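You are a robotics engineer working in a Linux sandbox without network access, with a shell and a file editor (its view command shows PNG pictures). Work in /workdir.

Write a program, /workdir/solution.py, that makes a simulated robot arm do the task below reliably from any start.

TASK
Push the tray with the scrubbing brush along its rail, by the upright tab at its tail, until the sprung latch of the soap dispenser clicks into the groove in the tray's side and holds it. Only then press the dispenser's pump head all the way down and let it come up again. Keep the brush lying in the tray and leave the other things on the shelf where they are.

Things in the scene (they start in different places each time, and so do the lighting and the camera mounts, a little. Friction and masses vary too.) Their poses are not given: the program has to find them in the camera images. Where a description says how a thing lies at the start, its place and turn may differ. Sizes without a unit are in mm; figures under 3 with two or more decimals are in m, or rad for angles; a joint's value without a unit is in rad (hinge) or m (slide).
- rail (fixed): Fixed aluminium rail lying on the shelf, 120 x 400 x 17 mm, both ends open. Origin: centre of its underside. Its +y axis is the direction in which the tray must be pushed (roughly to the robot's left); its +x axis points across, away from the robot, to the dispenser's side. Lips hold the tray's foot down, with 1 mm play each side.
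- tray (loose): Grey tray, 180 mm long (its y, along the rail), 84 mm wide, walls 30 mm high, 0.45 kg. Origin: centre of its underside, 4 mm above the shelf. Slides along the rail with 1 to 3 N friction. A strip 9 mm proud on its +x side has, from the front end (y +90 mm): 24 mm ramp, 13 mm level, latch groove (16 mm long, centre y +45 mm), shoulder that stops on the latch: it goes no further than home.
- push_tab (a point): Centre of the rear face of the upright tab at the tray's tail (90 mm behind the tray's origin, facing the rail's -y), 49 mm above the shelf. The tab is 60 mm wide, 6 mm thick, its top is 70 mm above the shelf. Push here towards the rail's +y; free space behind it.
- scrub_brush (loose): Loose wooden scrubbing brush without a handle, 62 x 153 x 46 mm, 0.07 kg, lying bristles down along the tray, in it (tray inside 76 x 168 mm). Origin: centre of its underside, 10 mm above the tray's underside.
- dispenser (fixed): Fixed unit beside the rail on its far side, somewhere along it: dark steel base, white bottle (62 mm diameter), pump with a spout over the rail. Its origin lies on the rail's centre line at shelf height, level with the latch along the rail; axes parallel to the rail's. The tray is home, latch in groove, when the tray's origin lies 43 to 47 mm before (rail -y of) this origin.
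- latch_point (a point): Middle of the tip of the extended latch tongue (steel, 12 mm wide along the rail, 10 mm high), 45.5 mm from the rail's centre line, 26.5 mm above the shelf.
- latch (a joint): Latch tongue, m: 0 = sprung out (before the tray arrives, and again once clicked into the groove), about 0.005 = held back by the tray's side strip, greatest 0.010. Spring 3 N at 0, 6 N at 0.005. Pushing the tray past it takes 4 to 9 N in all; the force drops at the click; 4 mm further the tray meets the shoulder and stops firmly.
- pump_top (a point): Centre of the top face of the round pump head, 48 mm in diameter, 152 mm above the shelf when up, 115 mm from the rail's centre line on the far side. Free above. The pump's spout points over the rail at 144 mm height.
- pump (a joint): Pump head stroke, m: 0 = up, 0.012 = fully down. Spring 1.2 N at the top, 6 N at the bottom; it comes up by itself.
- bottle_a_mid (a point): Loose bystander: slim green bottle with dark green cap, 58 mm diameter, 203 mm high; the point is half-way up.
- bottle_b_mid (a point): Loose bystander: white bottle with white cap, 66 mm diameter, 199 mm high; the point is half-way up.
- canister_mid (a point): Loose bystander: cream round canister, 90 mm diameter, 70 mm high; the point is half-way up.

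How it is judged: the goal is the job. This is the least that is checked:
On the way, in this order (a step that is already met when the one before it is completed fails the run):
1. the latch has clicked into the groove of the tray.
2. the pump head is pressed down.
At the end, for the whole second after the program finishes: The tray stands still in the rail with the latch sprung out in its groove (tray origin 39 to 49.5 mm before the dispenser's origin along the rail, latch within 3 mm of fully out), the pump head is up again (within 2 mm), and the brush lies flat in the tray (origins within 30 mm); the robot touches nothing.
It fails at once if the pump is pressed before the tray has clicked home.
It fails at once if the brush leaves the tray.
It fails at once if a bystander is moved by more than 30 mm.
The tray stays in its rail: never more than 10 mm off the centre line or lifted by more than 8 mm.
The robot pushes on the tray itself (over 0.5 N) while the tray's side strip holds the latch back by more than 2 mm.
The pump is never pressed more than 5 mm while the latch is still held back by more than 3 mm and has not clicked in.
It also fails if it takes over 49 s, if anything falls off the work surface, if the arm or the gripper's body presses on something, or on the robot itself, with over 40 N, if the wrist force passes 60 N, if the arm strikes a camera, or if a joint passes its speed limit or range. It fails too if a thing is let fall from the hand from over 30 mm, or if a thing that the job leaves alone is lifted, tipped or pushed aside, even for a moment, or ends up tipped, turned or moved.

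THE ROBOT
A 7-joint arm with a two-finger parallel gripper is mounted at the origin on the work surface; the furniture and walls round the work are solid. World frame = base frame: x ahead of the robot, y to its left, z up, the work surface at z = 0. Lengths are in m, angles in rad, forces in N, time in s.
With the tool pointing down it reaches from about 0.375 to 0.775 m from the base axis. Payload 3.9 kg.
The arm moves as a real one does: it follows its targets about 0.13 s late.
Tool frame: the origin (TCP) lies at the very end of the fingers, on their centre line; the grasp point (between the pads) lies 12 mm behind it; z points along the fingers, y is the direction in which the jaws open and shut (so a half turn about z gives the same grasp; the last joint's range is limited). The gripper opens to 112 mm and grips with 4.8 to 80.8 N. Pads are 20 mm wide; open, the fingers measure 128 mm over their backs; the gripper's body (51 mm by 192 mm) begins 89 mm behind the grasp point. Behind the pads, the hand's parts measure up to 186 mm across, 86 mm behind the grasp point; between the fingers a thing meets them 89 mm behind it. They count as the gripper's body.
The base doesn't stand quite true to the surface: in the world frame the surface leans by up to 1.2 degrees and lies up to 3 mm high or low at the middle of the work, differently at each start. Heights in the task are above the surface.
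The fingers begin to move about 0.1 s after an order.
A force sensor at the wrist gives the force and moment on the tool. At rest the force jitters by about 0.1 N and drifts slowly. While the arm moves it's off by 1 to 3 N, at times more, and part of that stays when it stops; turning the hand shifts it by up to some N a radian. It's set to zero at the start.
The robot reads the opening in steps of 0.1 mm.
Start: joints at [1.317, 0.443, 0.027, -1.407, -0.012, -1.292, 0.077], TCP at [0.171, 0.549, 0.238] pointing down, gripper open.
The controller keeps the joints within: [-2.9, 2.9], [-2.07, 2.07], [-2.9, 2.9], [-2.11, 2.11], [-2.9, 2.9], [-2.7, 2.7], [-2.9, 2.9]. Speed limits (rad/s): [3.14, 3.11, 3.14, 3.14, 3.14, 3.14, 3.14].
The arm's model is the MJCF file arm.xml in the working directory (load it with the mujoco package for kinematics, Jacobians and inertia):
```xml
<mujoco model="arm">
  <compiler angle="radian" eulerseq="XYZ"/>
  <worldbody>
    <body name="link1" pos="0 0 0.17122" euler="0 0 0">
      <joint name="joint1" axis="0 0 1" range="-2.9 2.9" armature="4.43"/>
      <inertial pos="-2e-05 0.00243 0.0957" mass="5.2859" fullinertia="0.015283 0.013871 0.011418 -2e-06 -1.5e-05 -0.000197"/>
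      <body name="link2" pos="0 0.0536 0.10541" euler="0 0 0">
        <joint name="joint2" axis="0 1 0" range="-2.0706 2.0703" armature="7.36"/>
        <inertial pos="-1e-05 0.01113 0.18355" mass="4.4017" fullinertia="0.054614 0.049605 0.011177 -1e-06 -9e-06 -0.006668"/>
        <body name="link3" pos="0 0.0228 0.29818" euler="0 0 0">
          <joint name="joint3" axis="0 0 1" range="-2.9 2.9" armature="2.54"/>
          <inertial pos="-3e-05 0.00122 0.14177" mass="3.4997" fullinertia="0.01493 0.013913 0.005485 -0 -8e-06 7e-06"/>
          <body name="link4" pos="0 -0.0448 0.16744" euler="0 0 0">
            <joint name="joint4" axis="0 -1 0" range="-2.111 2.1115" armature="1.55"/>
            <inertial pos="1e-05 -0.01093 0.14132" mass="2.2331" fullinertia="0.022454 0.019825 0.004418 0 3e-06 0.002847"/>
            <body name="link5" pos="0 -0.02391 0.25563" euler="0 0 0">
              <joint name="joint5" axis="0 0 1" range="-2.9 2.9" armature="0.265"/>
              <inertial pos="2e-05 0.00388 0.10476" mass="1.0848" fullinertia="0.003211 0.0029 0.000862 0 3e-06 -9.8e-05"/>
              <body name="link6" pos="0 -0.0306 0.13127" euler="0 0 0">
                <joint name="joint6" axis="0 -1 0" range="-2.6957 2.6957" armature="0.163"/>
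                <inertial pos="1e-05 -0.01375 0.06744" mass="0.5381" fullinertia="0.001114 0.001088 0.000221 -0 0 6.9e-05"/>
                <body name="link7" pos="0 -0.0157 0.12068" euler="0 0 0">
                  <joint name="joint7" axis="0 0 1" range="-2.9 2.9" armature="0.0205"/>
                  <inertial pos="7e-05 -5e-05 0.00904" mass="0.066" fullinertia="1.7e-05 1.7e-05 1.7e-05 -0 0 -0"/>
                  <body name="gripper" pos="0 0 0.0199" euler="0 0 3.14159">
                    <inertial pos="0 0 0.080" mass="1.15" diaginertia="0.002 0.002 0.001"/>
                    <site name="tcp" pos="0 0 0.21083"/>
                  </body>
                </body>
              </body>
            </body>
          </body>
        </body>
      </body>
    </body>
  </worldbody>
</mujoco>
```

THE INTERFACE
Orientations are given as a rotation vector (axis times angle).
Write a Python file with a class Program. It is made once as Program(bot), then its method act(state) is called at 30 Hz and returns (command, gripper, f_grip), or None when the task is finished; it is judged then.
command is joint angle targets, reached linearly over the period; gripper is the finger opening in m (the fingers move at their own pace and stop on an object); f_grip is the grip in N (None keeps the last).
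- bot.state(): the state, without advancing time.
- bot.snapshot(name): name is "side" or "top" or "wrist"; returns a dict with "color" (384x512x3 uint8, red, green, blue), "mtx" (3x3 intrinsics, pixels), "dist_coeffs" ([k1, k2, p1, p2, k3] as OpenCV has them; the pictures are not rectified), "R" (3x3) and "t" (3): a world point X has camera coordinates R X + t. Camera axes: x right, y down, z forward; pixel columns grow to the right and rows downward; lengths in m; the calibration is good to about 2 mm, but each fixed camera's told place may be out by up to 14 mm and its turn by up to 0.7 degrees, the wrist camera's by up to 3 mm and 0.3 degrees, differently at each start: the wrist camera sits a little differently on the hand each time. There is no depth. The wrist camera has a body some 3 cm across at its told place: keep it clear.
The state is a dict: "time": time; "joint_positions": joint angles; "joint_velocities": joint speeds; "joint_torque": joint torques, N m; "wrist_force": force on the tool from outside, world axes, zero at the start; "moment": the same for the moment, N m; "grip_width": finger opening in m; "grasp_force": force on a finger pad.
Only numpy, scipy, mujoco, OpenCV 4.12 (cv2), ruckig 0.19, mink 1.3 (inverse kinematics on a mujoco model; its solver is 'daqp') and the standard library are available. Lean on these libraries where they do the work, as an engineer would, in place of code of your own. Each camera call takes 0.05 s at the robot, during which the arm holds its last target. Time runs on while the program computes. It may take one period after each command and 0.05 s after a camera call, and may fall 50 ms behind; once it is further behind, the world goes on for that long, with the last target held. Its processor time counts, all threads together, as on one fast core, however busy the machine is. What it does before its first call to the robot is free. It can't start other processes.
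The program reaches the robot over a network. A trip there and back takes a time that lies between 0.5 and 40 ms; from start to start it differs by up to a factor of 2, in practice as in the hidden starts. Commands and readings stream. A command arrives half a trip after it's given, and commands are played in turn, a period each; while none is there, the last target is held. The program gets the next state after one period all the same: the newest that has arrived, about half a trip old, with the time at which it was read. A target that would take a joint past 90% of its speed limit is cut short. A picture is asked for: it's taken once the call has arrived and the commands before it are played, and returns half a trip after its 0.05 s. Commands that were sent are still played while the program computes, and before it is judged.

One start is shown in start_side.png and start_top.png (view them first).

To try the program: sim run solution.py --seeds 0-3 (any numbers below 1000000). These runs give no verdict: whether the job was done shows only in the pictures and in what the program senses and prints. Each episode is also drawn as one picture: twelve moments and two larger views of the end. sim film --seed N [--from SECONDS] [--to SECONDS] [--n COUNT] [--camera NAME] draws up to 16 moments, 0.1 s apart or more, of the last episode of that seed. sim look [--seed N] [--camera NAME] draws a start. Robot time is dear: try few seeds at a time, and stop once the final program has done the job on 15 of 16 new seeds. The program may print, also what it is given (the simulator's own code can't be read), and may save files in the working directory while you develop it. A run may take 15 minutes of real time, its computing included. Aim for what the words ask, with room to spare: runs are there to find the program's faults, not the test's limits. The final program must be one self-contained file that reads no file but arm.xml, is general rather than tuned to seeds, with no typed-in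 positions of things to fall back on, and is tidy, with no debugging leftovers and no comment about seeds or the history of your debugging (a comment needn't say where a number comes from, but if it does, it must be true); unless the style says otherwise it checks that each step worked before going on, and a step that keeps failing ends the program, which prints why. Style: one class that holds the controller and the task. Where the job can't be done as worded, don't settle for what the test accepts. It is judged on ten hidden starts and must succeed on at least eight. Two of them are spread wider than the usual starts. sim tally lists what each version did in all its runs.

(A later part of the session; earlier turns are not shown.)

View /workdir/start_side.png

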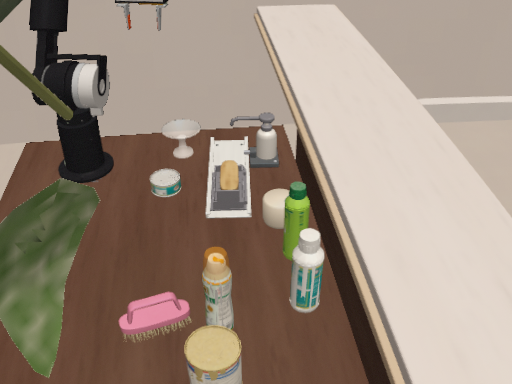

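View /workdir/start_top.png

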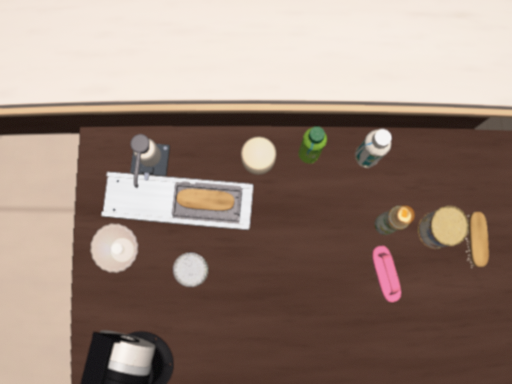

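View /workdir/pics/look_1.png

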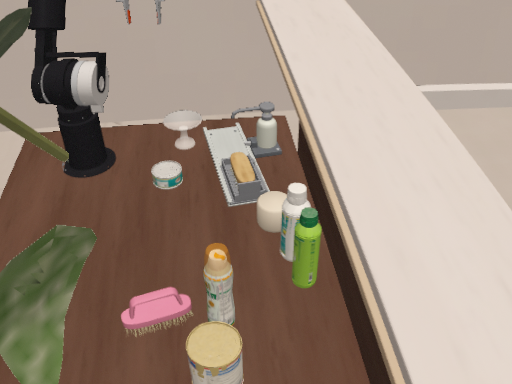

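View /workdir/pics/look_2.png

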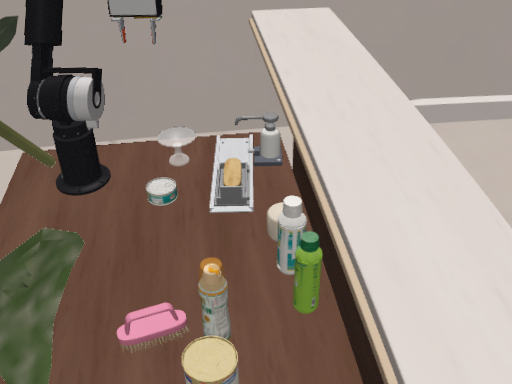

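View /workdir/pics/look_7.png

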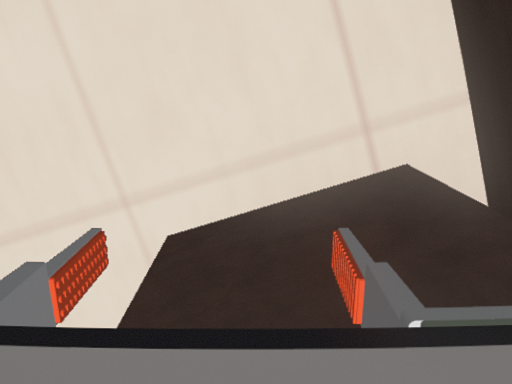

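```bash
cd /workdir; mkdir -p dev data; cat > dev/probe0.py <<'E'
import numpy as np, pickle, time, os
class Program:
    def __init__(s, bot):
        s.bot=bot
        d={n:bot.snapshot(n) for n in ("top","side","wrist")}
        d['state']=bot.state()
        k=len([f for f in os.listdir('data') if f.startswith('p0_')])
        pickle.dump(d,open(f'data/p0_{k}.pkl','wb'))
        np.set_printoptions(precision=4,suppress=True)
        if k<2:
          for n in ("top","side","wrist"):
            c=d[n]; print(n,c['mtx'],c['dist_coeffs'],c['R'],-np.array(c['R']).T@c['t'])
          print(d['state'])
    def act(s,st): return None
E
time sim run dev/probe0.py --seeds 0-7; ls data pics
```

```text
seed 0: ran (1.46 s)
  peaks (forces smoothed over 0.04 s; joint_speed as a share of its limit): {'wrist_N': 0.14, 'joint_speed': 0.0}
seed 1: ran (1.46 s)
  peaks (forces smoothed over 0.04 s; joint_speed as a share of its limit): {'wrist_N': 0.14, 'joint_speed': 0.0}
  printed:
    top [[527.5992   0.     255.0537]
     [  0.     527.5992 180.2459]
     [  0.       0.       1.    ]] [-0.2457  0.      0.      0.      0.    ] [[-0.0188 -0.9998 -0.0001]
     [-0.9897  0.0186 -0.1416]
     [ 0.1416 -0.0025 -0.9899]] [ 0.2745 -0.2829  1.4005]
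    side [[524.7182   0.     252.1923]
     [  0.     524.7182 184.6239]
     [  0.       0.       1.    ]] [-0.2033  0.      0.      0.      0.    ] [[ 0.993  -0.1145 -0.0286]
     [-0.0922 -0.6024 -0.7928]
     [ 0.0735  0.7899 -0.6088]] [ 0.385  -1.3583  0.8938]
    wrist [[409.8064   0.     260.6385]
     [  0.     409.8064 188.8255]
     [  0.       0.       1.    ]] [-0.0628  0.      0.      0.      0.    ] [[ 0.9546 -0.2977 -0.    ]
     [-0.2879 -0.923   0.2552]
     [-0.076  -0.2436 -0.9669]] [0.212  0.6171 0.4287]
    {'time': 0.1583, 'joint_positions': array([ 1.3169,  0.4435,  0.0275, -1.408 , -0.0121, -1.2916,  0.077 ]), 'joint_velocities': array([ 0.0011, -0.0011,  0.001 , -0.0008, -0.001 , -0.0014,  0.0001]), 'joint_torque': array([ -0.5635, -42.0989,  -1.7026,  18.6011,  -0.7726,  -0.0014,
             0.004 ]), 'wrist_force': array([ 0.0179,  0.0676, -0.0152]), 'moment': array([-0.0058,  0.0044, -0.0032]), 'grasp_force': 0.0, 'grip_width': 0.11214}
seed 2: ran (1.46 s)
  peaks (forces smoothed over 0.04 s; joint_speed as a share of its limit): {'wrist_N': 0.15, 'joint_speed': 0.0}
seed 3: ran (1.47 s)
  peaks (forces smoothed over 0.04 s; joint_speed as a share of its limit): {'wrist_N': 0.15, 'joint_speed': 0.0}
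  printed:
    top [[527.5992   0.     255.0537]
     [  0.     527.5992 180.2459]
     [  0.       0.       1.    ]] [-0.2457  0.      0.      0.      0.    ] [[-0.012  -0.9999 -0.0063]
     [-0.9828  0.0129 -0.1843]
     [ 0.1844  0.004  -0.9829]] [ 0.2306 -0.3039  1.4207]
    side [[524.7182   0.     252.1923]
     [  0.     524.7182 184.6239]
     [  0.       0.       1.    ]] [-0.2033  0.      0.      0.      0.    ] [[ 0.9922 -0.1164  0.0451]
     [-0.0319 -0.5856 -0.81  ]
     [ 0.1207  0.8022 -0.5848]] [ 0.3344 -1.3634  0.8742]
    wrist [[409.8064   0.     260.6385]
     [  0.     409.8064 188.8255]
     [  0.       0.       1.    ]] [-0.0628  0.      0.      0.      0.    ] [[ 0.9546 -0.2978 -0.    ]
     [-0.2879 -0.923   0.2552]
     [-0.076  -0.2436 -0.9669]] [0.212  0.6171 0.4287]
    {'time': 0.1667, 'joint_positions': array([ 1.3169,  0.4435,  0.0275, -1.408 , -0.0121, -1.2916,  0.077 ]), 'joint_velocities': array([-0.0011, -0.0002, -0.0012,  0.0002, -0.0001,  0.0006, -0.0006]), 'joint_torque': array([  0.6377, -33.2372,  -1.2608,  18.5329,  -0.6669,  -0.0366,
            -0.0055]), 'wrist_force': array([-0.045 , -0.0132, -0.0149]), 'moment': array([-0.0012,  0.0017, -0.002 ]), 'grasp_force': 0.0, 'grip_width': 0.11214}
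seed 4: ran (1.47 s)
  peaks (forces smoothed over 0.04 s; joint_speed as a share of its limit): {'wrist_N': 0.02, 'joint_speed': 0.0}
seed 5: ran (1.47 s)
  peaks (forces smoothed over 0.04 s; joint_speed as a share of its limit): {'wrist_N': 0.02, 'joint_speed': 0.0}
seed 6: ran (1.46 s)
  peaks (forces smoothed over 0.04 s; joint_speed as a share of its limit): {'wrist_N': 0.02, 'joint_speed': 0.0}
seed 7: ran (1.47 s)
  peaks (forces smoothed over 0.04 s; joint_speed as a share of its limit): {'wrist_N': 0.16, 'joint_speed': 0.0}
8 run
data:
p0_0.pkl
p0_1.pkl
p0_2.pkl
p0_3.pkl
p0_4.pkl
p0_5.pkl
p0_6.pkl
p0_7.pkl

pics:
look_1.png
look_2.png
look_3.png
look_4.png
look_5.png
look_6.png
look_7.png

real	0m5.467s
user	0m0.025s
sys	0m0.004s
```

```bash
cd /workdir; cat > dev/v0.py <<'E'
import pickle,cv2,numpy as np,mujoco
ims=[]
for k in range(8):
    d=pickle.load(open(f'data/p0_{k}.pkl','rb'))
    c=d['top']
    # ortho view at z=0: image up = +x, left=+y
    xs=np.arange(0.8,0.1,-0.0015); ys=np.arange(0.35,-0.45,-0.0015)
    X,Y=np.meshgrid(xs,ys,indexing='ij')
    P=np.stack([X,Y,0*X+0.01],-1).reshape(-1,3)
    uv,_=cv2.projectPoints(P,cv2.Rodrigues(np.array(c['R']))[0],np.array(c['t']),np.array(c['mtx']),np.array(c['dist_coeffs']))
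    uv=uv.reshape(*X.shape,2).astype(np.float32)
    im=cv2.remap(c['color'],uv[...,0],uv[...,1],cv2.INTER_CUBIC)
    for x in np.arange(0.2,0.8,0.1):
        for y in np.arange(-0.4,0.35,0.1):
            cv2.circle(im,(int((0.35-y)/0.0015),int((0.8-x)/0.0015)),2,(255,0,0) if abs(y)>0.01 else (0,255,0),-1)
    ims.append(im)
cv2.imwrite('pics/a.png',np.vstack([np.hstack(ims[:4]),np.hstack(ims[4:])])[...,::-1])
m=mujoco.MjModel.from_xml_path('arm.xml');D=mujoco.MjData(m)
D.qpos[:]=d['state']['joint_positions'];mujoco.mj_kinematics(m,D)
p=D.site_xpos[0];R=D.site_xmat[0].reshape(3,3)
np.set_printoptions(precision=4,suppress=True)
print(p,R)
c=d['wrist'];Rc=np.array(c['R']);pc=-Rc.T@c['t']
print(R.T@(pc-p),R.T@Rc.T)
print(D.xpos)
E
python dev/v0.py
```

View /workdir/pics/a.png

```text
[0.1713 0.5485 0.2378] [[ 0.2981  0.9545 -0.0005]
 [ 0.9545 -0.2981 -0.0013]
 [-0.0014 -0.     -1.    ]]
[ 0.0774  0.0184 -0.191 ] [[ 0.0004 -0.9673 -0.2538]
 [ 1.      0.0004  0.0001]
 [-0.     -0.2538  0.9673]]
[[ 0.      0.      0.    ]
 [ 0.      0.      0.1712]
 [-0.0519  0.0135  0.2766]
 [-0.0418  0.1431  0.546 ]
 [ 0.0199  0.2024  0.6967]
 [ 0.0981  0.4364  0.6256]
 [ 0.1562  0.5525  0.5892]
 [ 0.1714  0.5488  0.4685]
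 [ 0.1714  0.5488  0.4486]]
```

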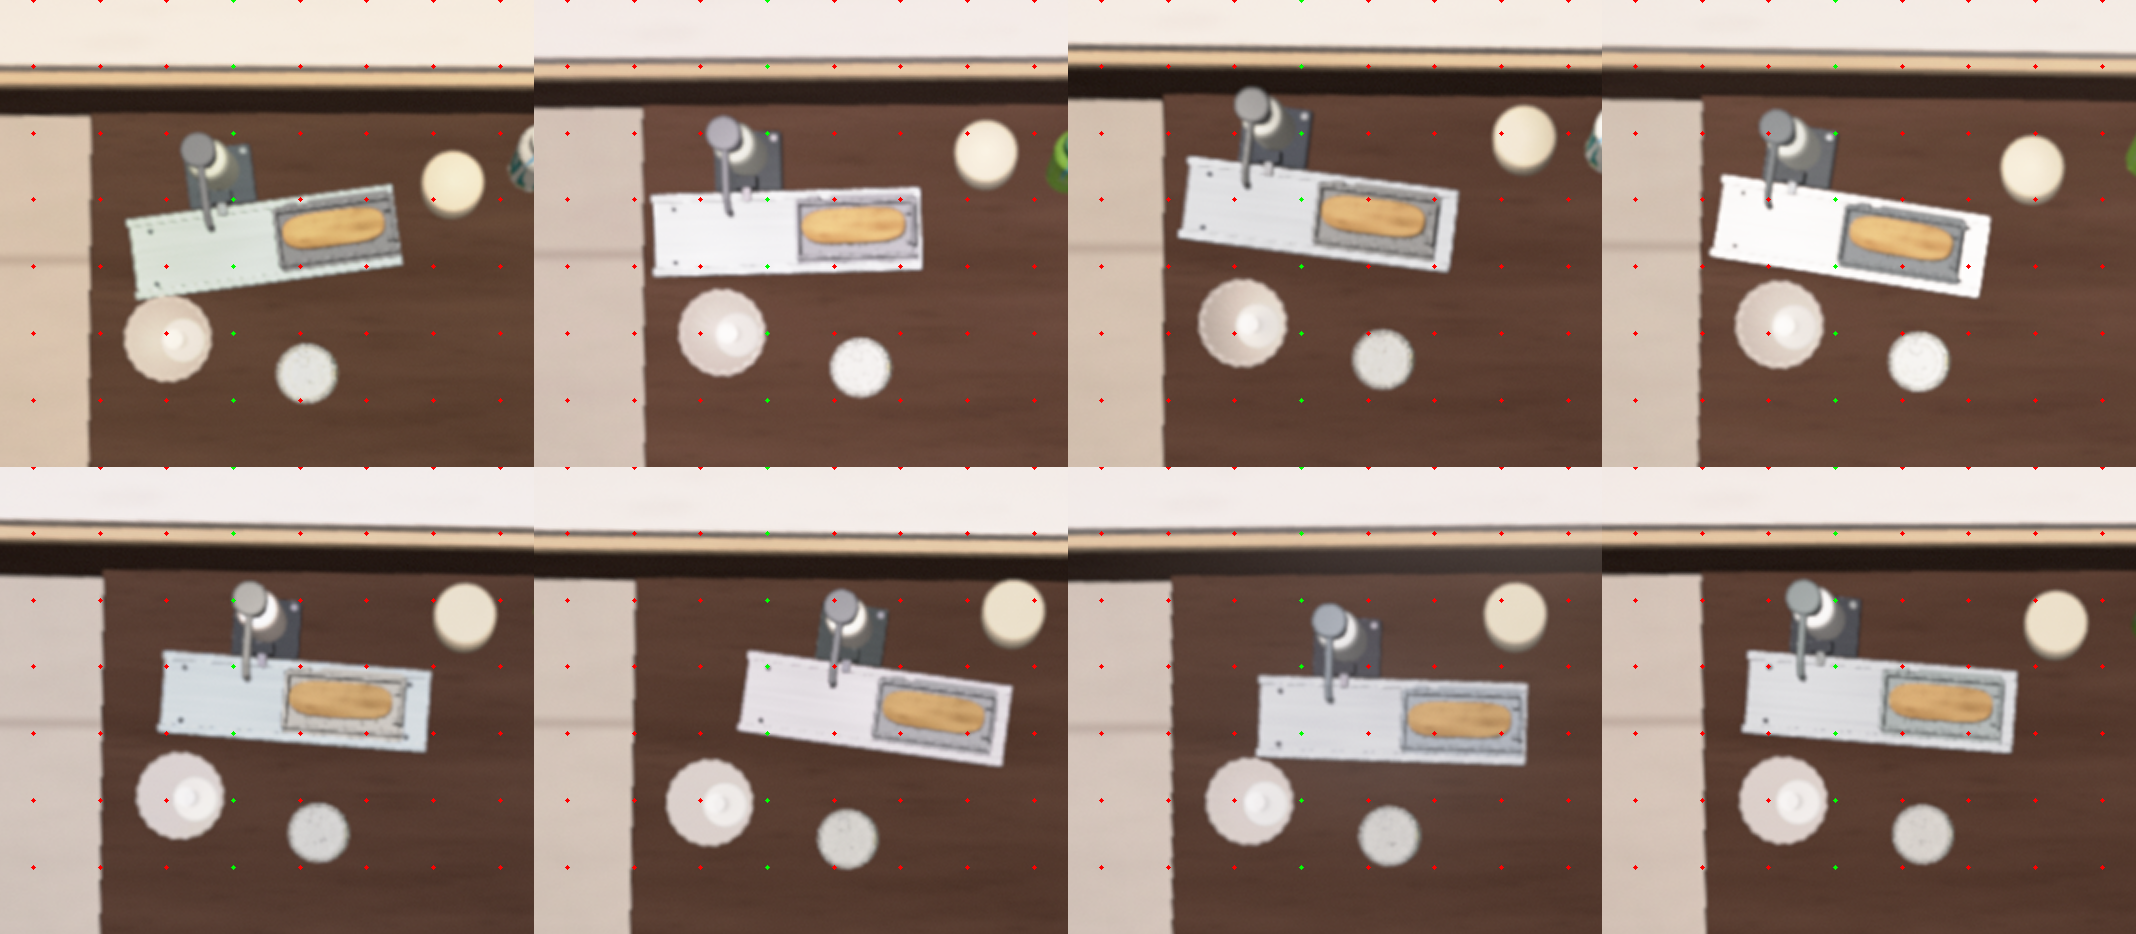

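```bash
cd /workdir; cat > dev/v1.py <<'E'
import pickle,cv2,numpy as np
np.set_printoptions(precision=4,suppress=True)
d=pickle.load(open(f'data/p0_1.pkl','rb'))
for n in ('top','side'):
    c=d[n];print(-np.array(c['R']).T@c['t'])
    cv2.imwrite(f'pics/b_{n}.png',cv2.resize(c['color'],None,fx=3,fy=3,interpolation=cv2.INTER_CUBIC)[...,::-1])
E
python dev/v1.py
```

View /workdir/pics/b_top.png

View /workdir/pics/b_side.png

```text
[ 0.2306 -0.3039  1.4207]
[ 0.3344 -1.3634  0.8742]
```

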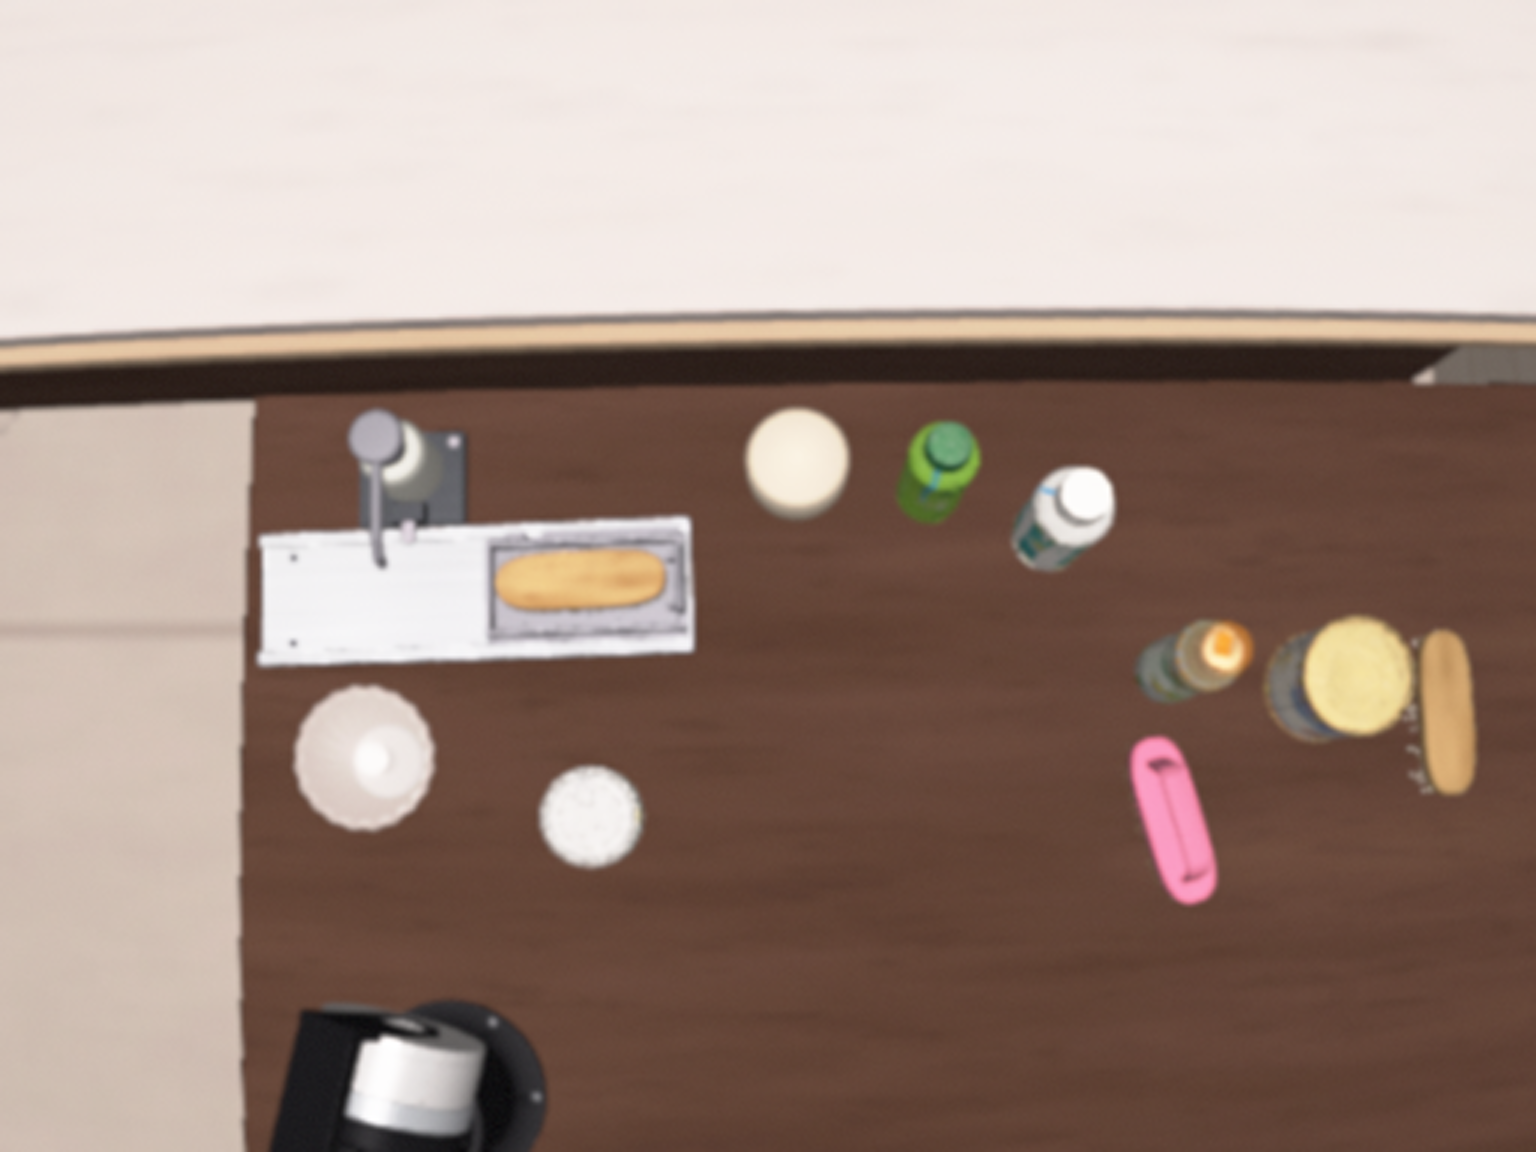

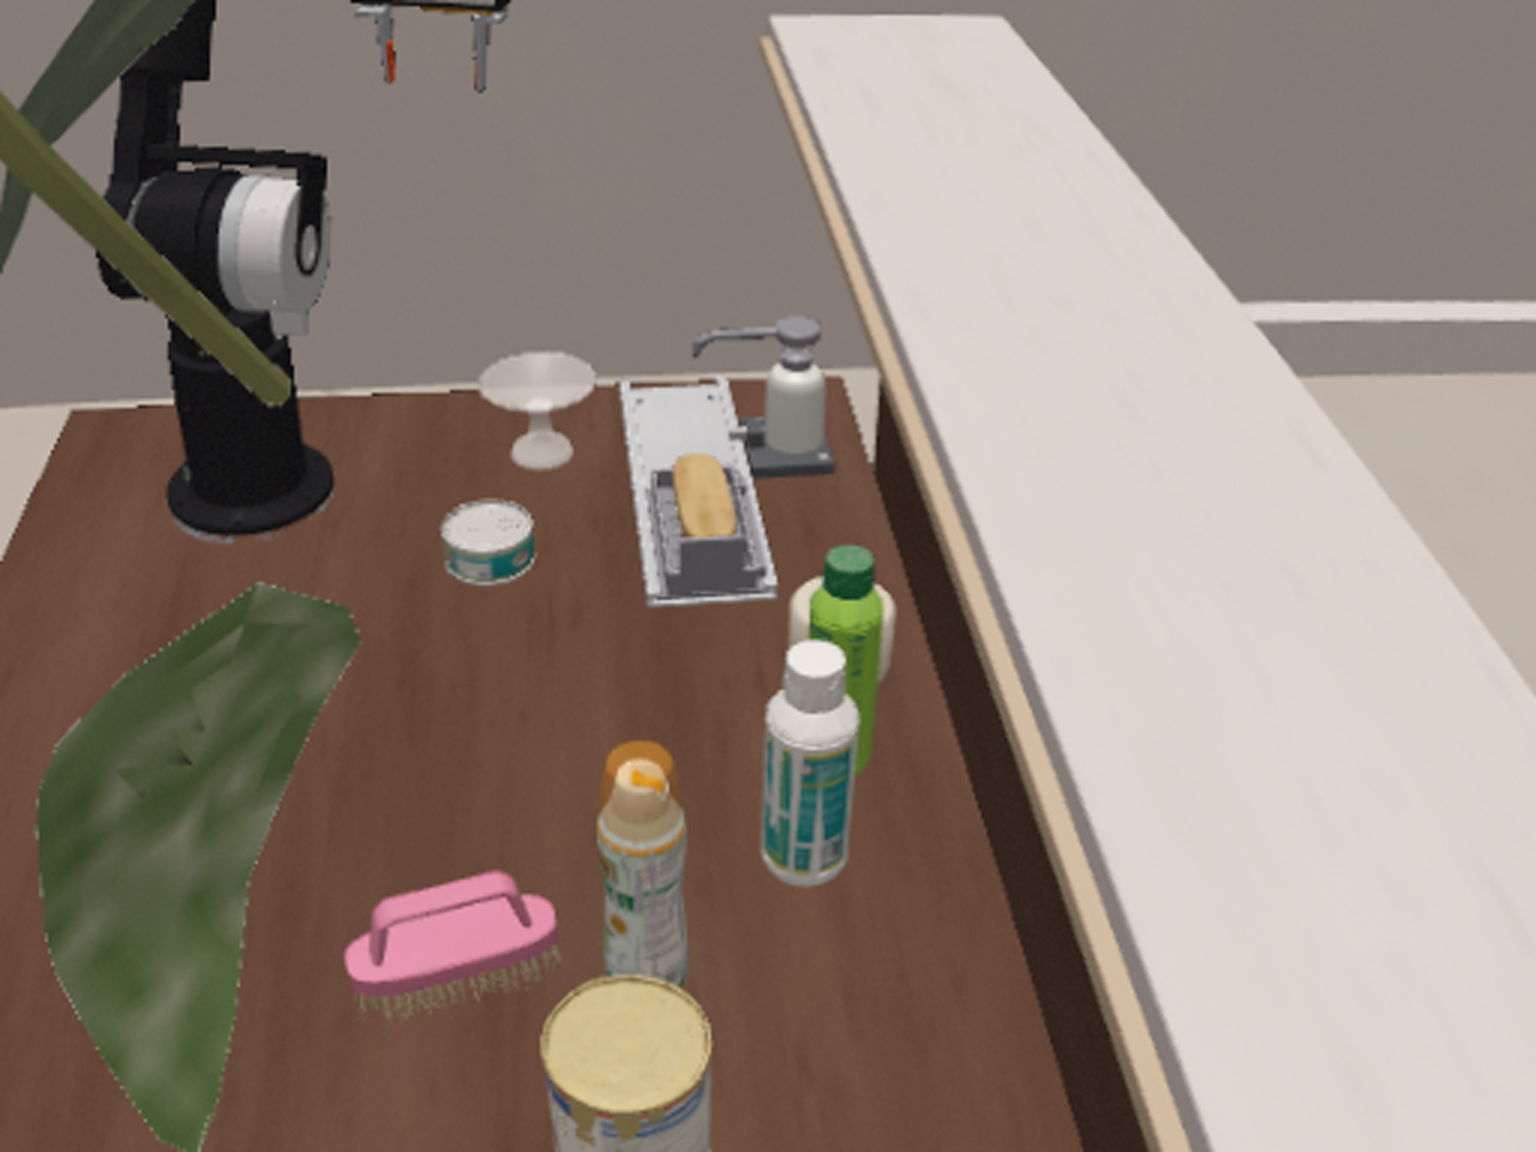

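```bash
cd /workdir; cat > dev/v2.py <<'E'
import pickle,cv2,numpy as np
np.set_printoptions(precision=4,suppress=True)
d=pickle.load(open(f'data/p0_1.pkl','rb'))
def ray(c,u,v):
    p=cv2.undistortPoints(np.array([[[u/3-1/3,v/3-1/3]]]),np.array(c['mtx']),np.array(c['dist_coeffs']))[0,0]
    R=np.array(c['R']);return -R.T@c['t'],R.T@np.r_[p,1]
o,a=ray(d['top'],500,320)
for uv in [(770,18),(1210,1150),(975,500)]:
    p,b=ray(d['side'],*uv)
    s=np.linalg.solve(np.array([a[[0,2]],-b[[0,2]]]).T,(p-o)[[0,2]]);print(o+s[0]*a,p+s[1]*b)
def tri(u1,u2):
    o,a=ray(d['top'],*u1);p,b=ray(d['side'],*u2)
    s=np.linalg.lstsq(np.array([a,-b]).T,p-o,rcond=None)[0];print(o+s[0]*a,p+s[1]*b)
tri((376,436),(797,326));tri((364,757),(538,381));tri((590,817),(488,523));tri((380,565),(696,352))
E
python dev/v2.py
```

```text
[ 0.6443 -0.0851  0.2072] [0.6443 0.8652 0.2072]
[ 0.6592 -0.0772  0.1635] [ 0.6592 -0.939   0.1635]
[ 0.6322 -0.0915  0.2427] [ 0.6322 -0.4376  0.2427]
[0.5667 0.0317 0.1395] [0.5714 0.0315 0.1406]
[0.2989 0.0519 0.0707] [0.3103 0.0525 0.0714]
[ 0.2484 -0.1411  0.0292] [ 0.2617 -0.1401  0.0295]
[0.4604 0.0313 0.1112] [0.4701 0.0312 0.1129]
```

```bash
cd /workdir; cat > dev/probe1.py <<'E'
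import numpy as np, pickle, time, os, cv2, mujoco, mink
from ruckig import Ruckig, InputParameter, Trajectory
from scipy.spatial.transform import Rotation as Rot
DT=1/30
def project(c,P):
    P=np.asarray(P,float)
    q=P@np.asarray(c['R']).T+c['t']; n=q[...,:2]/q[...,2:]
    k=c['dist_coeffs']; r2=(n**2).sum(-1,keepdims=True); K=np.asarray(c['mtx'])
    return n*(1+k[0]*r2)*[K[0,0],K[1,1]]+K[:2,2]
def find_rail(c):
    px=0.003
    xs=np.arange(0.0,1.0,px); ys=np.arange(-0.7,0.7,px)
    g=np.log(c['color'].min(2).astype(np.float32)+20)
    best=(-1,)
    for yaw in np.radians(np.arange(-36,37,2)):
        X,Y=np.meshgrid(xs,ys,indexing='ij'); co,si=np.cos(yaw),np.sin(yaw)
        P=np.stack([co*X-si*Y,si*X+co*Y,0*X+0.017],-1)
        uv=project(c,P).astype(np.float32)
        im=cv2.remap(g,uv[...,0],uv[...,1],cv2.INTER_LINEAR,borderMode=cv2.BORDER_REPLICATE)
        gx=np.clip(np.roll(im,-1,0)-np.roll(im,1,0),-.7,.7); gy=np.clip(np.roll(im,-1,1)-np.roll(im,1,1),-.7,.7)
        gx=cv2.blur(gx,(133,1)); gy=cv2.blur(gy,(1,39))
        s=np.stack([np.roll(gx,20,0),-np.roll(gx,-20,0),np.roll(gy,67,1),-np.roll(gy,-67,1)])
        s=s.mean(0)+s.min(0)
        i=np.unravel_index(s.argmax(),s.shape)
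        if s[i]>best[0]: best=(s[i],P[i],yaw)
    return best
class Program:
    def __init__(s, bot):
        s.bot=bot
        s.m=mujoco.MjModel.from_xml_path('arm.xml'); s.cfg=mink.Configuration(s.m)
        s.task=mink.FrameTask('tcp','site',1.0,0.5); s.post=mink.PostureTask(s.m,[0,0,0.02,0,0.02,0,0]); s.post.set_target(np.zeros(7))
        s.st=bot.state(); s.cfg.update(np.array(s.st['joint_positions']))
        T=s.cfg.get_transform_frame_to_world('tcp','site'); R=T.rotation().as_matrix()
        s.pose=np.r_[T.translation(),np.arctan2(R[1,0],R[0,0])]; s.grip=0.112
        s.gen=s.run(); s.log=[]
    def ik(s,p):
        R=Rot.from_euler('xz',[np.pi,p[3]]).as_matrix()
        s.task.set_target(mink.SE3.from_rotation_and_translation(mink.SO3.from_matrix(R),p[:3]))
        for _ in range(3):
            s.cfg.integrate_inplace(mink.solve_ik(s.cfg,[s.task],1.0,'daqp',1e-6),1.0)
        s.pose=np.array(p); return s.cfg.q.copy()
    def move(s,g):
        i=InputParameter(4); i.current_position=list(s.pose); i.target_position=list(g)
        i.max_velocity=[.4,.4,.3,1.2]; i.max_acceleration=[.8,.8,.8,3]; i.max_jerk=[4,4,4,15]
        tr=Trajectory(4); Ruckig(4).calculate(i,tr)
        for t in np.arange(DT,tr.duration+DT,DT): yield s.ik(np.array(tr.at_time(min(t,tr.duration))[0]))
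    def wait(s,T):
        for _ in range(round(T/DT)): yield s.cfg.q.copy()
    def run(s):
        d={'top':s.bot.snapshot('top'),'side':s.bot.snapshot('side'),'wrist':[]}
        t=time.process_time(); sc,o,yaw=find_rail(d['top']); print(sc,o,yaw,time.process_time()-t)
        ex=np.array([np.cos(yaw),np.sin(yaw),0]); ey=np.array([-ex[1],ex[0],0])
        yield from s.move(np.r_[s.pose[:2],0.30,s.pose[3]])
        for y in (0.09,-0.11):
            p=o+0.05*ex+y*ey
            yield from s.move([p[0],p[1],0.28,yaw]); yield from s.wait(0.5)
            d['wrist'].append(s.bot.snapshot('wrist')); print(s.st['time'],s.st['wrist_force'],s.st['joint_positions']-s.cfg.q)
        s.grip=0
        p=o-0.2*ey
        yield from s.move([p[0],p[1],0.28,yaw+np.pi/2]); yield from s.wait(0.5)
        d['wrist'].append(s.bot.snapshot('wrist')); d['side2']=s.bot.snapshot('side')
        d['log']=s.log; d['rail']=(o,yaw)
        pickle.dump(d,open(f'data/p1_{abs(o[0]*1e4):.0f}_{abs(o[1]*1e4):.0f}.pkl','wb'))
    def act(s,st):
        s.st=st; q=next(s.gen,None); s.log.append((st,q,s.pose))
        return None if q is None else (q,s.grip,40)
E
python - <<'E'
import sys,pickle;sys.path.insert(0,'dev')
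from probe1 import *
for k in range(8): print(find_rail(pickle.load(open(f'data/p0_{k}.pkl','rb'))['top']))
E
```

```text
(np.float32(1.2073722), array([ 0.43702407, -0.04865148,  0.017     ]), np.float64(0.13962634015954636))
(np.float32(1.1872851), array([ 0.45133125, -0.0302672 ,  0.017     ]), np.float64(0.03490658503988659))
(np.float32(1.0466785), array([ 0.47764645, -0.02875538,  0.017     ]), np.float64(-0.13962634015954636))
(np.float32(1.0435644), array([ 0.4449676 , -0.02416267,  0.017     ]), np.float64(-0.13962634015954636))
(np.float32(1.2180064), array([ 0.44764137, -0.09245109,  0.017     ]), np.float64(-0.06981317007977318))
(np.float32(1.3297791), array([ 0.43764493, -0.16248974,  0.017     ]), np.float64(-0.13962634015954636))
(np.float32(1.0434315), array([ 0.42141295, -0.13879165,  0.017     ]), np.float64(-0.03490658503988659))
(np.float32(1.1122961), array([ 0.44632283, -0.06830028,  0.017     ]), np.float64(-0.06981317007977318))
```

```bash
cd /workdir; time sim run dev/probe1.py --seeds 0-3; ls data pics; cat > dev/v3.py <<'E'
import pickle,cv2,numpy as np,glob
rows=[]
for f in sorted(glob.glob('data/p1_*')):
    d=pickle.load(open(f,'rb')); rows.append(np.hstack([c['color'] for c in d['wrist']]+[d['side2']['color']]))
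cv2.imwrite('pics/a.png',np.vstack(rows)[...,::-1])
E
python dev/v3.py
```

View /workdir/pics/a.png

```text
seed 0: ran (9.36 s, 0.33 s of it while the program computed)
  peaks (forces smoothed over 0.04 s; joint_speed as a share of its limit): {'wrist_N': 1.5, 'joint_speed': 0.4}
  printed:
    1.0435644 [ 0.4449676  -0.02416267  0.017     ] -0.13962634015954636 0.379574554
    3.675 [ 0.77069099 -1.25089786 -0.10382502] [ 8.68708526e-04 -8.29525404e-04  1.47442255e-04 -4.40101940e-04
     -1.99821245e-04  2.12871569e-04  2.49198907e-05]
    5.4583 [ 0.82748319 -1.52068886  0.0023153 ] [ 7.63851627e-04 -8.12688257e-05  1.27538635e-04 -1.34749166e-04
     -4.20179214e-05  6.81188201e-05  3.48242635e-05]
seed 1: ran (9.37 s, 0.32 s of it while the program computed)
  peaks (forces smoothed over 0.04 s; joint_speed as a share of its limit): {'wrist_N': 1.5, 'joint_speed': 0.4}
  printed:
    1.2073722 [ 0.43702407 -0.04865148  0.017     ] 0.13962634015954636 0.40177820399999997
    3.6917 [-0.99640714  0.18253572 -0.12652408] [ 0.00087583 -0.00080141  0.00017807 -0.00042281 -0.00021347  0.00020765
      0.00025388]
    5.475 [-1.06193198  0.21309232  0.2300458 ] [ 8.29605231e-04 -2.99235958e-04 -3.44017465e-04 -6.21781431e-05
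      4.30642472e-05 -4.53312994e-05 -4.22754161e-05]
seed 2: ran (9.39 s, 0.34 s of it while the program computed)
  peaks (forces smoothed over 0.04 s; joint_speed as a share of its limit): {'wrist_N': 1.5, 'joint_speed': 0.4}
  printed:
    1.0466785 [ 0.47764645 -0.02875538  0.017     ] -0.13962634015954636 0.398762333
    3.7167 [-0.29168268 -0.58607359  0.27953313] [ 9.00026341e-04 -7.16231808e-04  1.23701646e-04 -3.97584981e-04
     -1.73490304e-04  1.92153015e-04  1.84352121e-05]
    5.5 [-0.63502874 -0.24040095  0.09803408] [ 7.73361020e-04 -7.31812967e-05  1.36409864e-04 -1.91221671e-05
     -2.25310077e-05  1.72111303e-04  2.61437528e-05]
seed 3: ran (9.36 s, 0.32 s of it while the program computed)
  peaks (forces smoothed over 0.04 s; joint_speed as a share of its limit): {'wrist_N': 1.5, 'joint_speed': 0.4}
  printed:
    1.1872851 [ 0.45133125 -0.0302672   0.017     ] 0.03490658503988659 0.40626180599999995
    3.6583 [-0.2378164  -0.54032235 -0.26961731] [ 9.08359273e-04 -8.28918514e-04  1.65314499e-04 -4.29385669e-04
     -1.98422010e-04  2.07973838e-04  1.19072104e-05]
    5.45 [ 0.21330857 -0.37947908 -0.38853356] [ 8.17531900e-04 -3.64054097e-04 -1.26057576e-03 -4.18525597e-05
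      5.08836193e-05 -3.86309583e-05  2.85719622e-05]
seed 0 drawn, picture: /workdir/pics/film_12_0.png
seed 1 drawn, picture: /workdir/pics/film_12_1.png
seed 2 drawn, picture: /workdir/pics/film_12_2.png
seed 3 drawn, picture: /workdir/pics/film_12_3.png
4 run
data:
p0_0.pkl
p0_1.pkl
p0_2.pkl
p0_3.pkl
p0_4.pkl
p0_5.pkl
p0_6.pkl
p0_7.pkl
p1_4370_487.pkl
p1_4450_242.pkl
p1_4513_303.pkl
p1_4776_288.pkl

pics:
a.png
b_side.png
b_top.png
film_12_0.png
film_12_1.png
film_12_2.png
film_12_3.png
look_1.png
look_2.png
look_3.png
look_4.png
look_5.png
look_6.png
look_7.png

real	0m8.566s
user	0m0.020s
sys	0m0.010s
```

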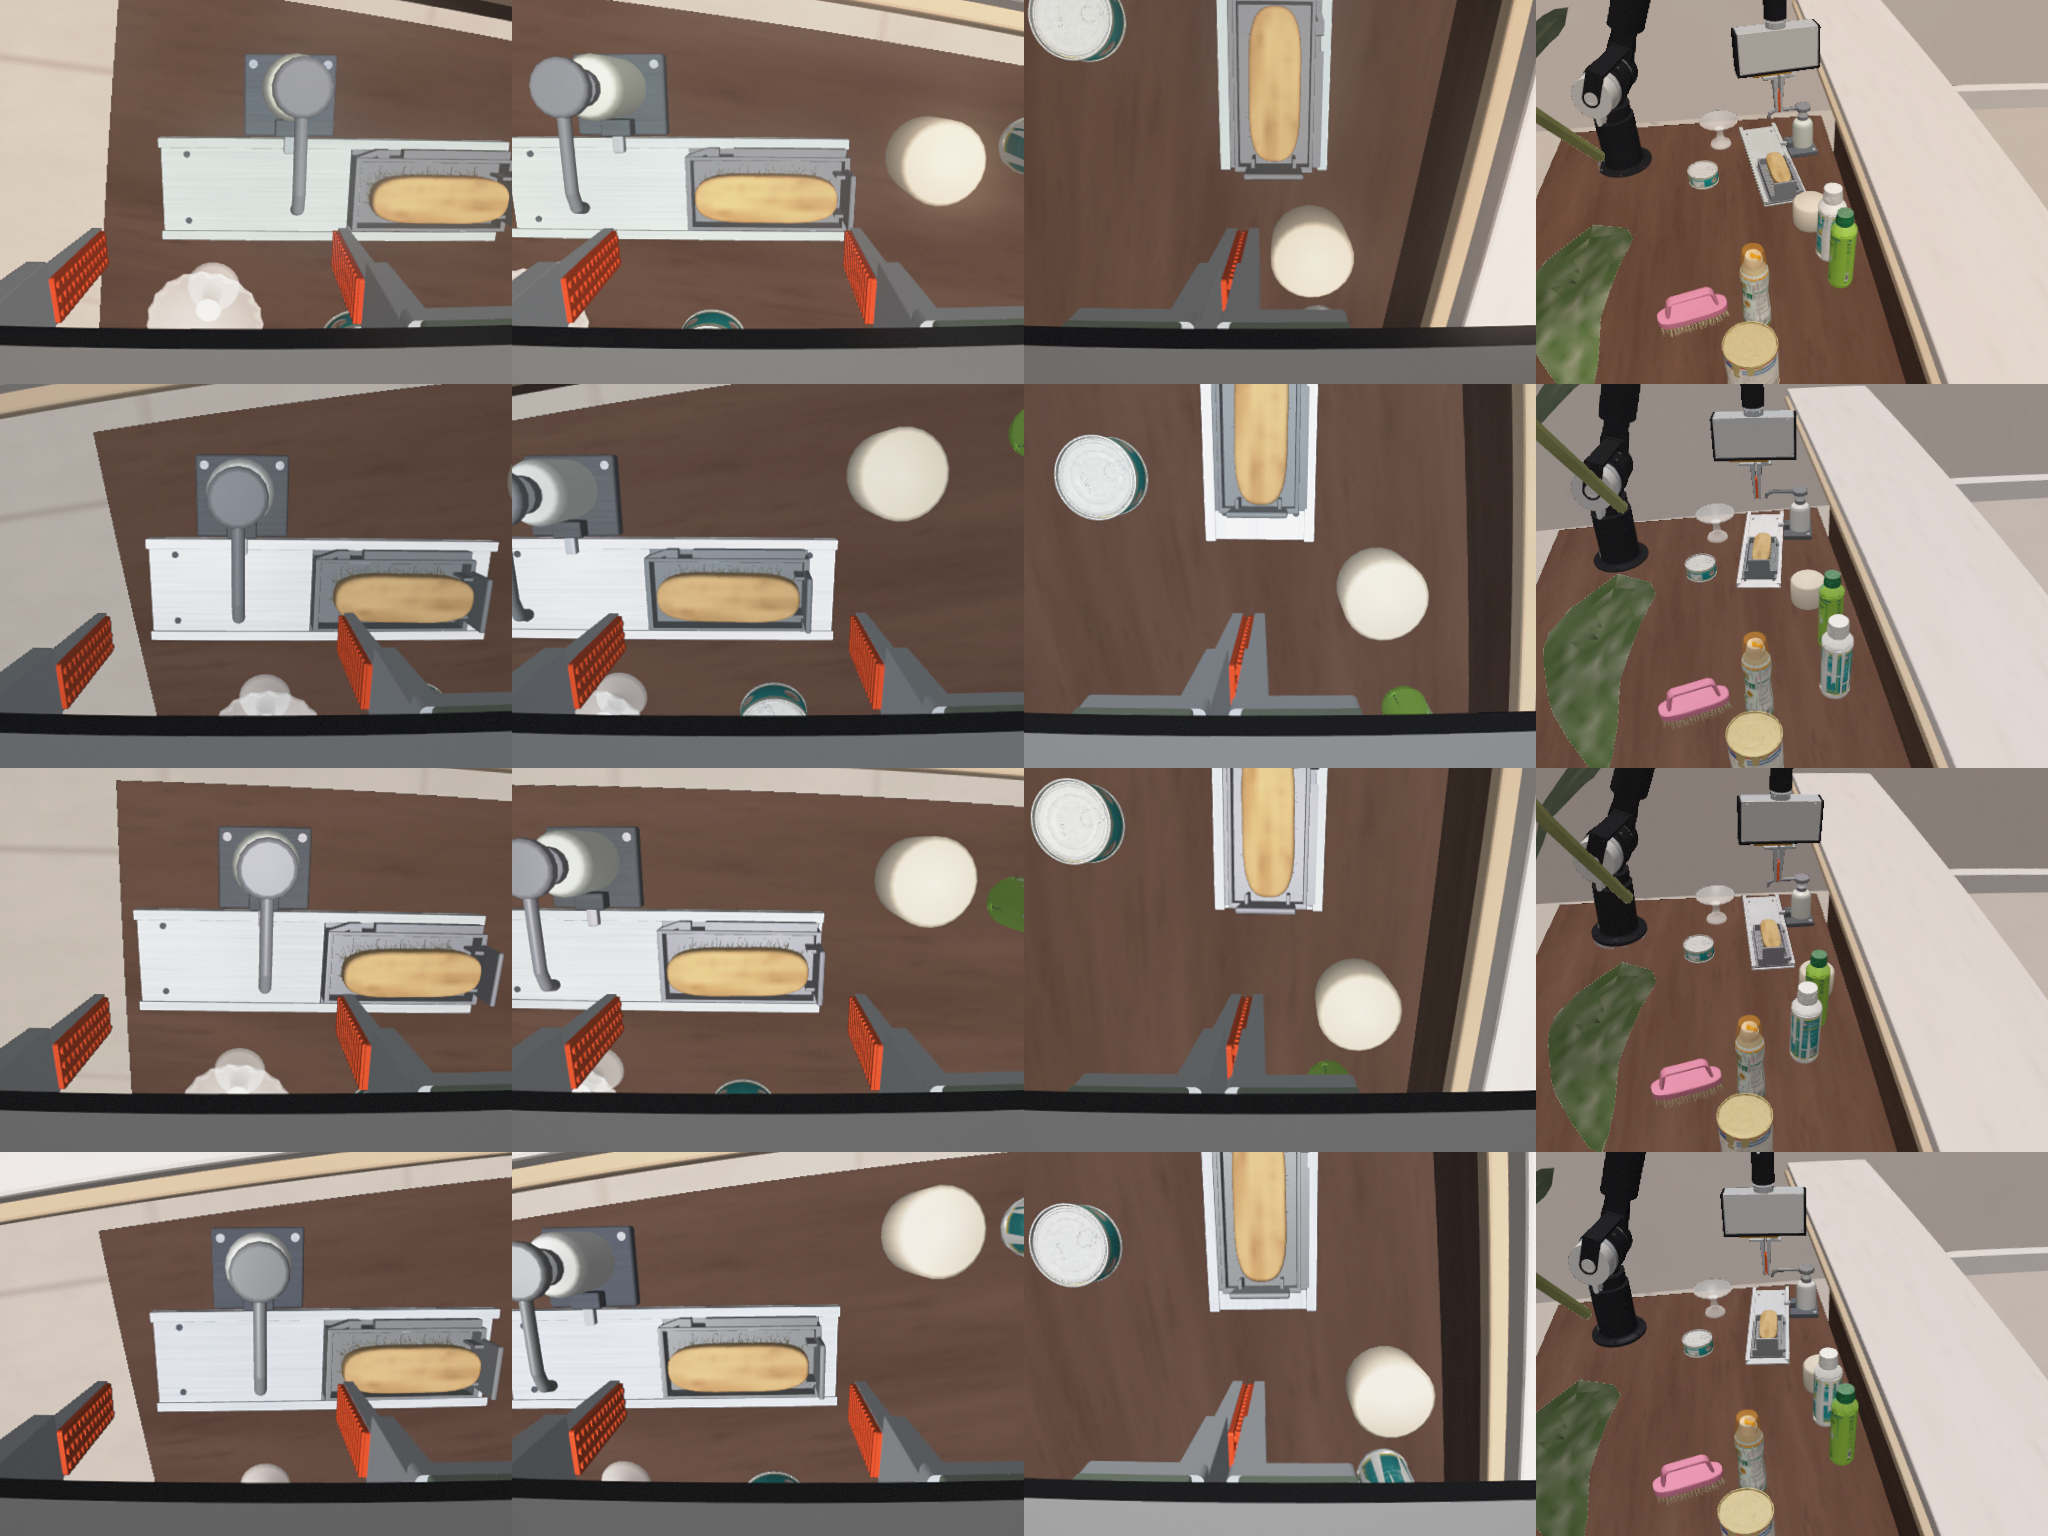

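```bash
cd /workdir; cat > dev/v4.py <<'E'
import pickle,cv2,numpy as np,glob
rows=[]
for f in sorted(glob.glob('data/p1_*'))[1:3]:
    d=pickle.load(open(f,'rb')); w=d['wrist']
    rows.append(np.hstack([cv2.resize(a,None,fx=3,fy=3,interpolation=cv2.INTER_CUBIC) for a in (w[0]['color'][40:280,120:380],w[1]['color'][40:280,0:360])]))
cv2.imwrite('pics/a.png',np.vstack(rows)[...,::-1])
E
python dev/v4.py
```

View /workdir/pics/a.png

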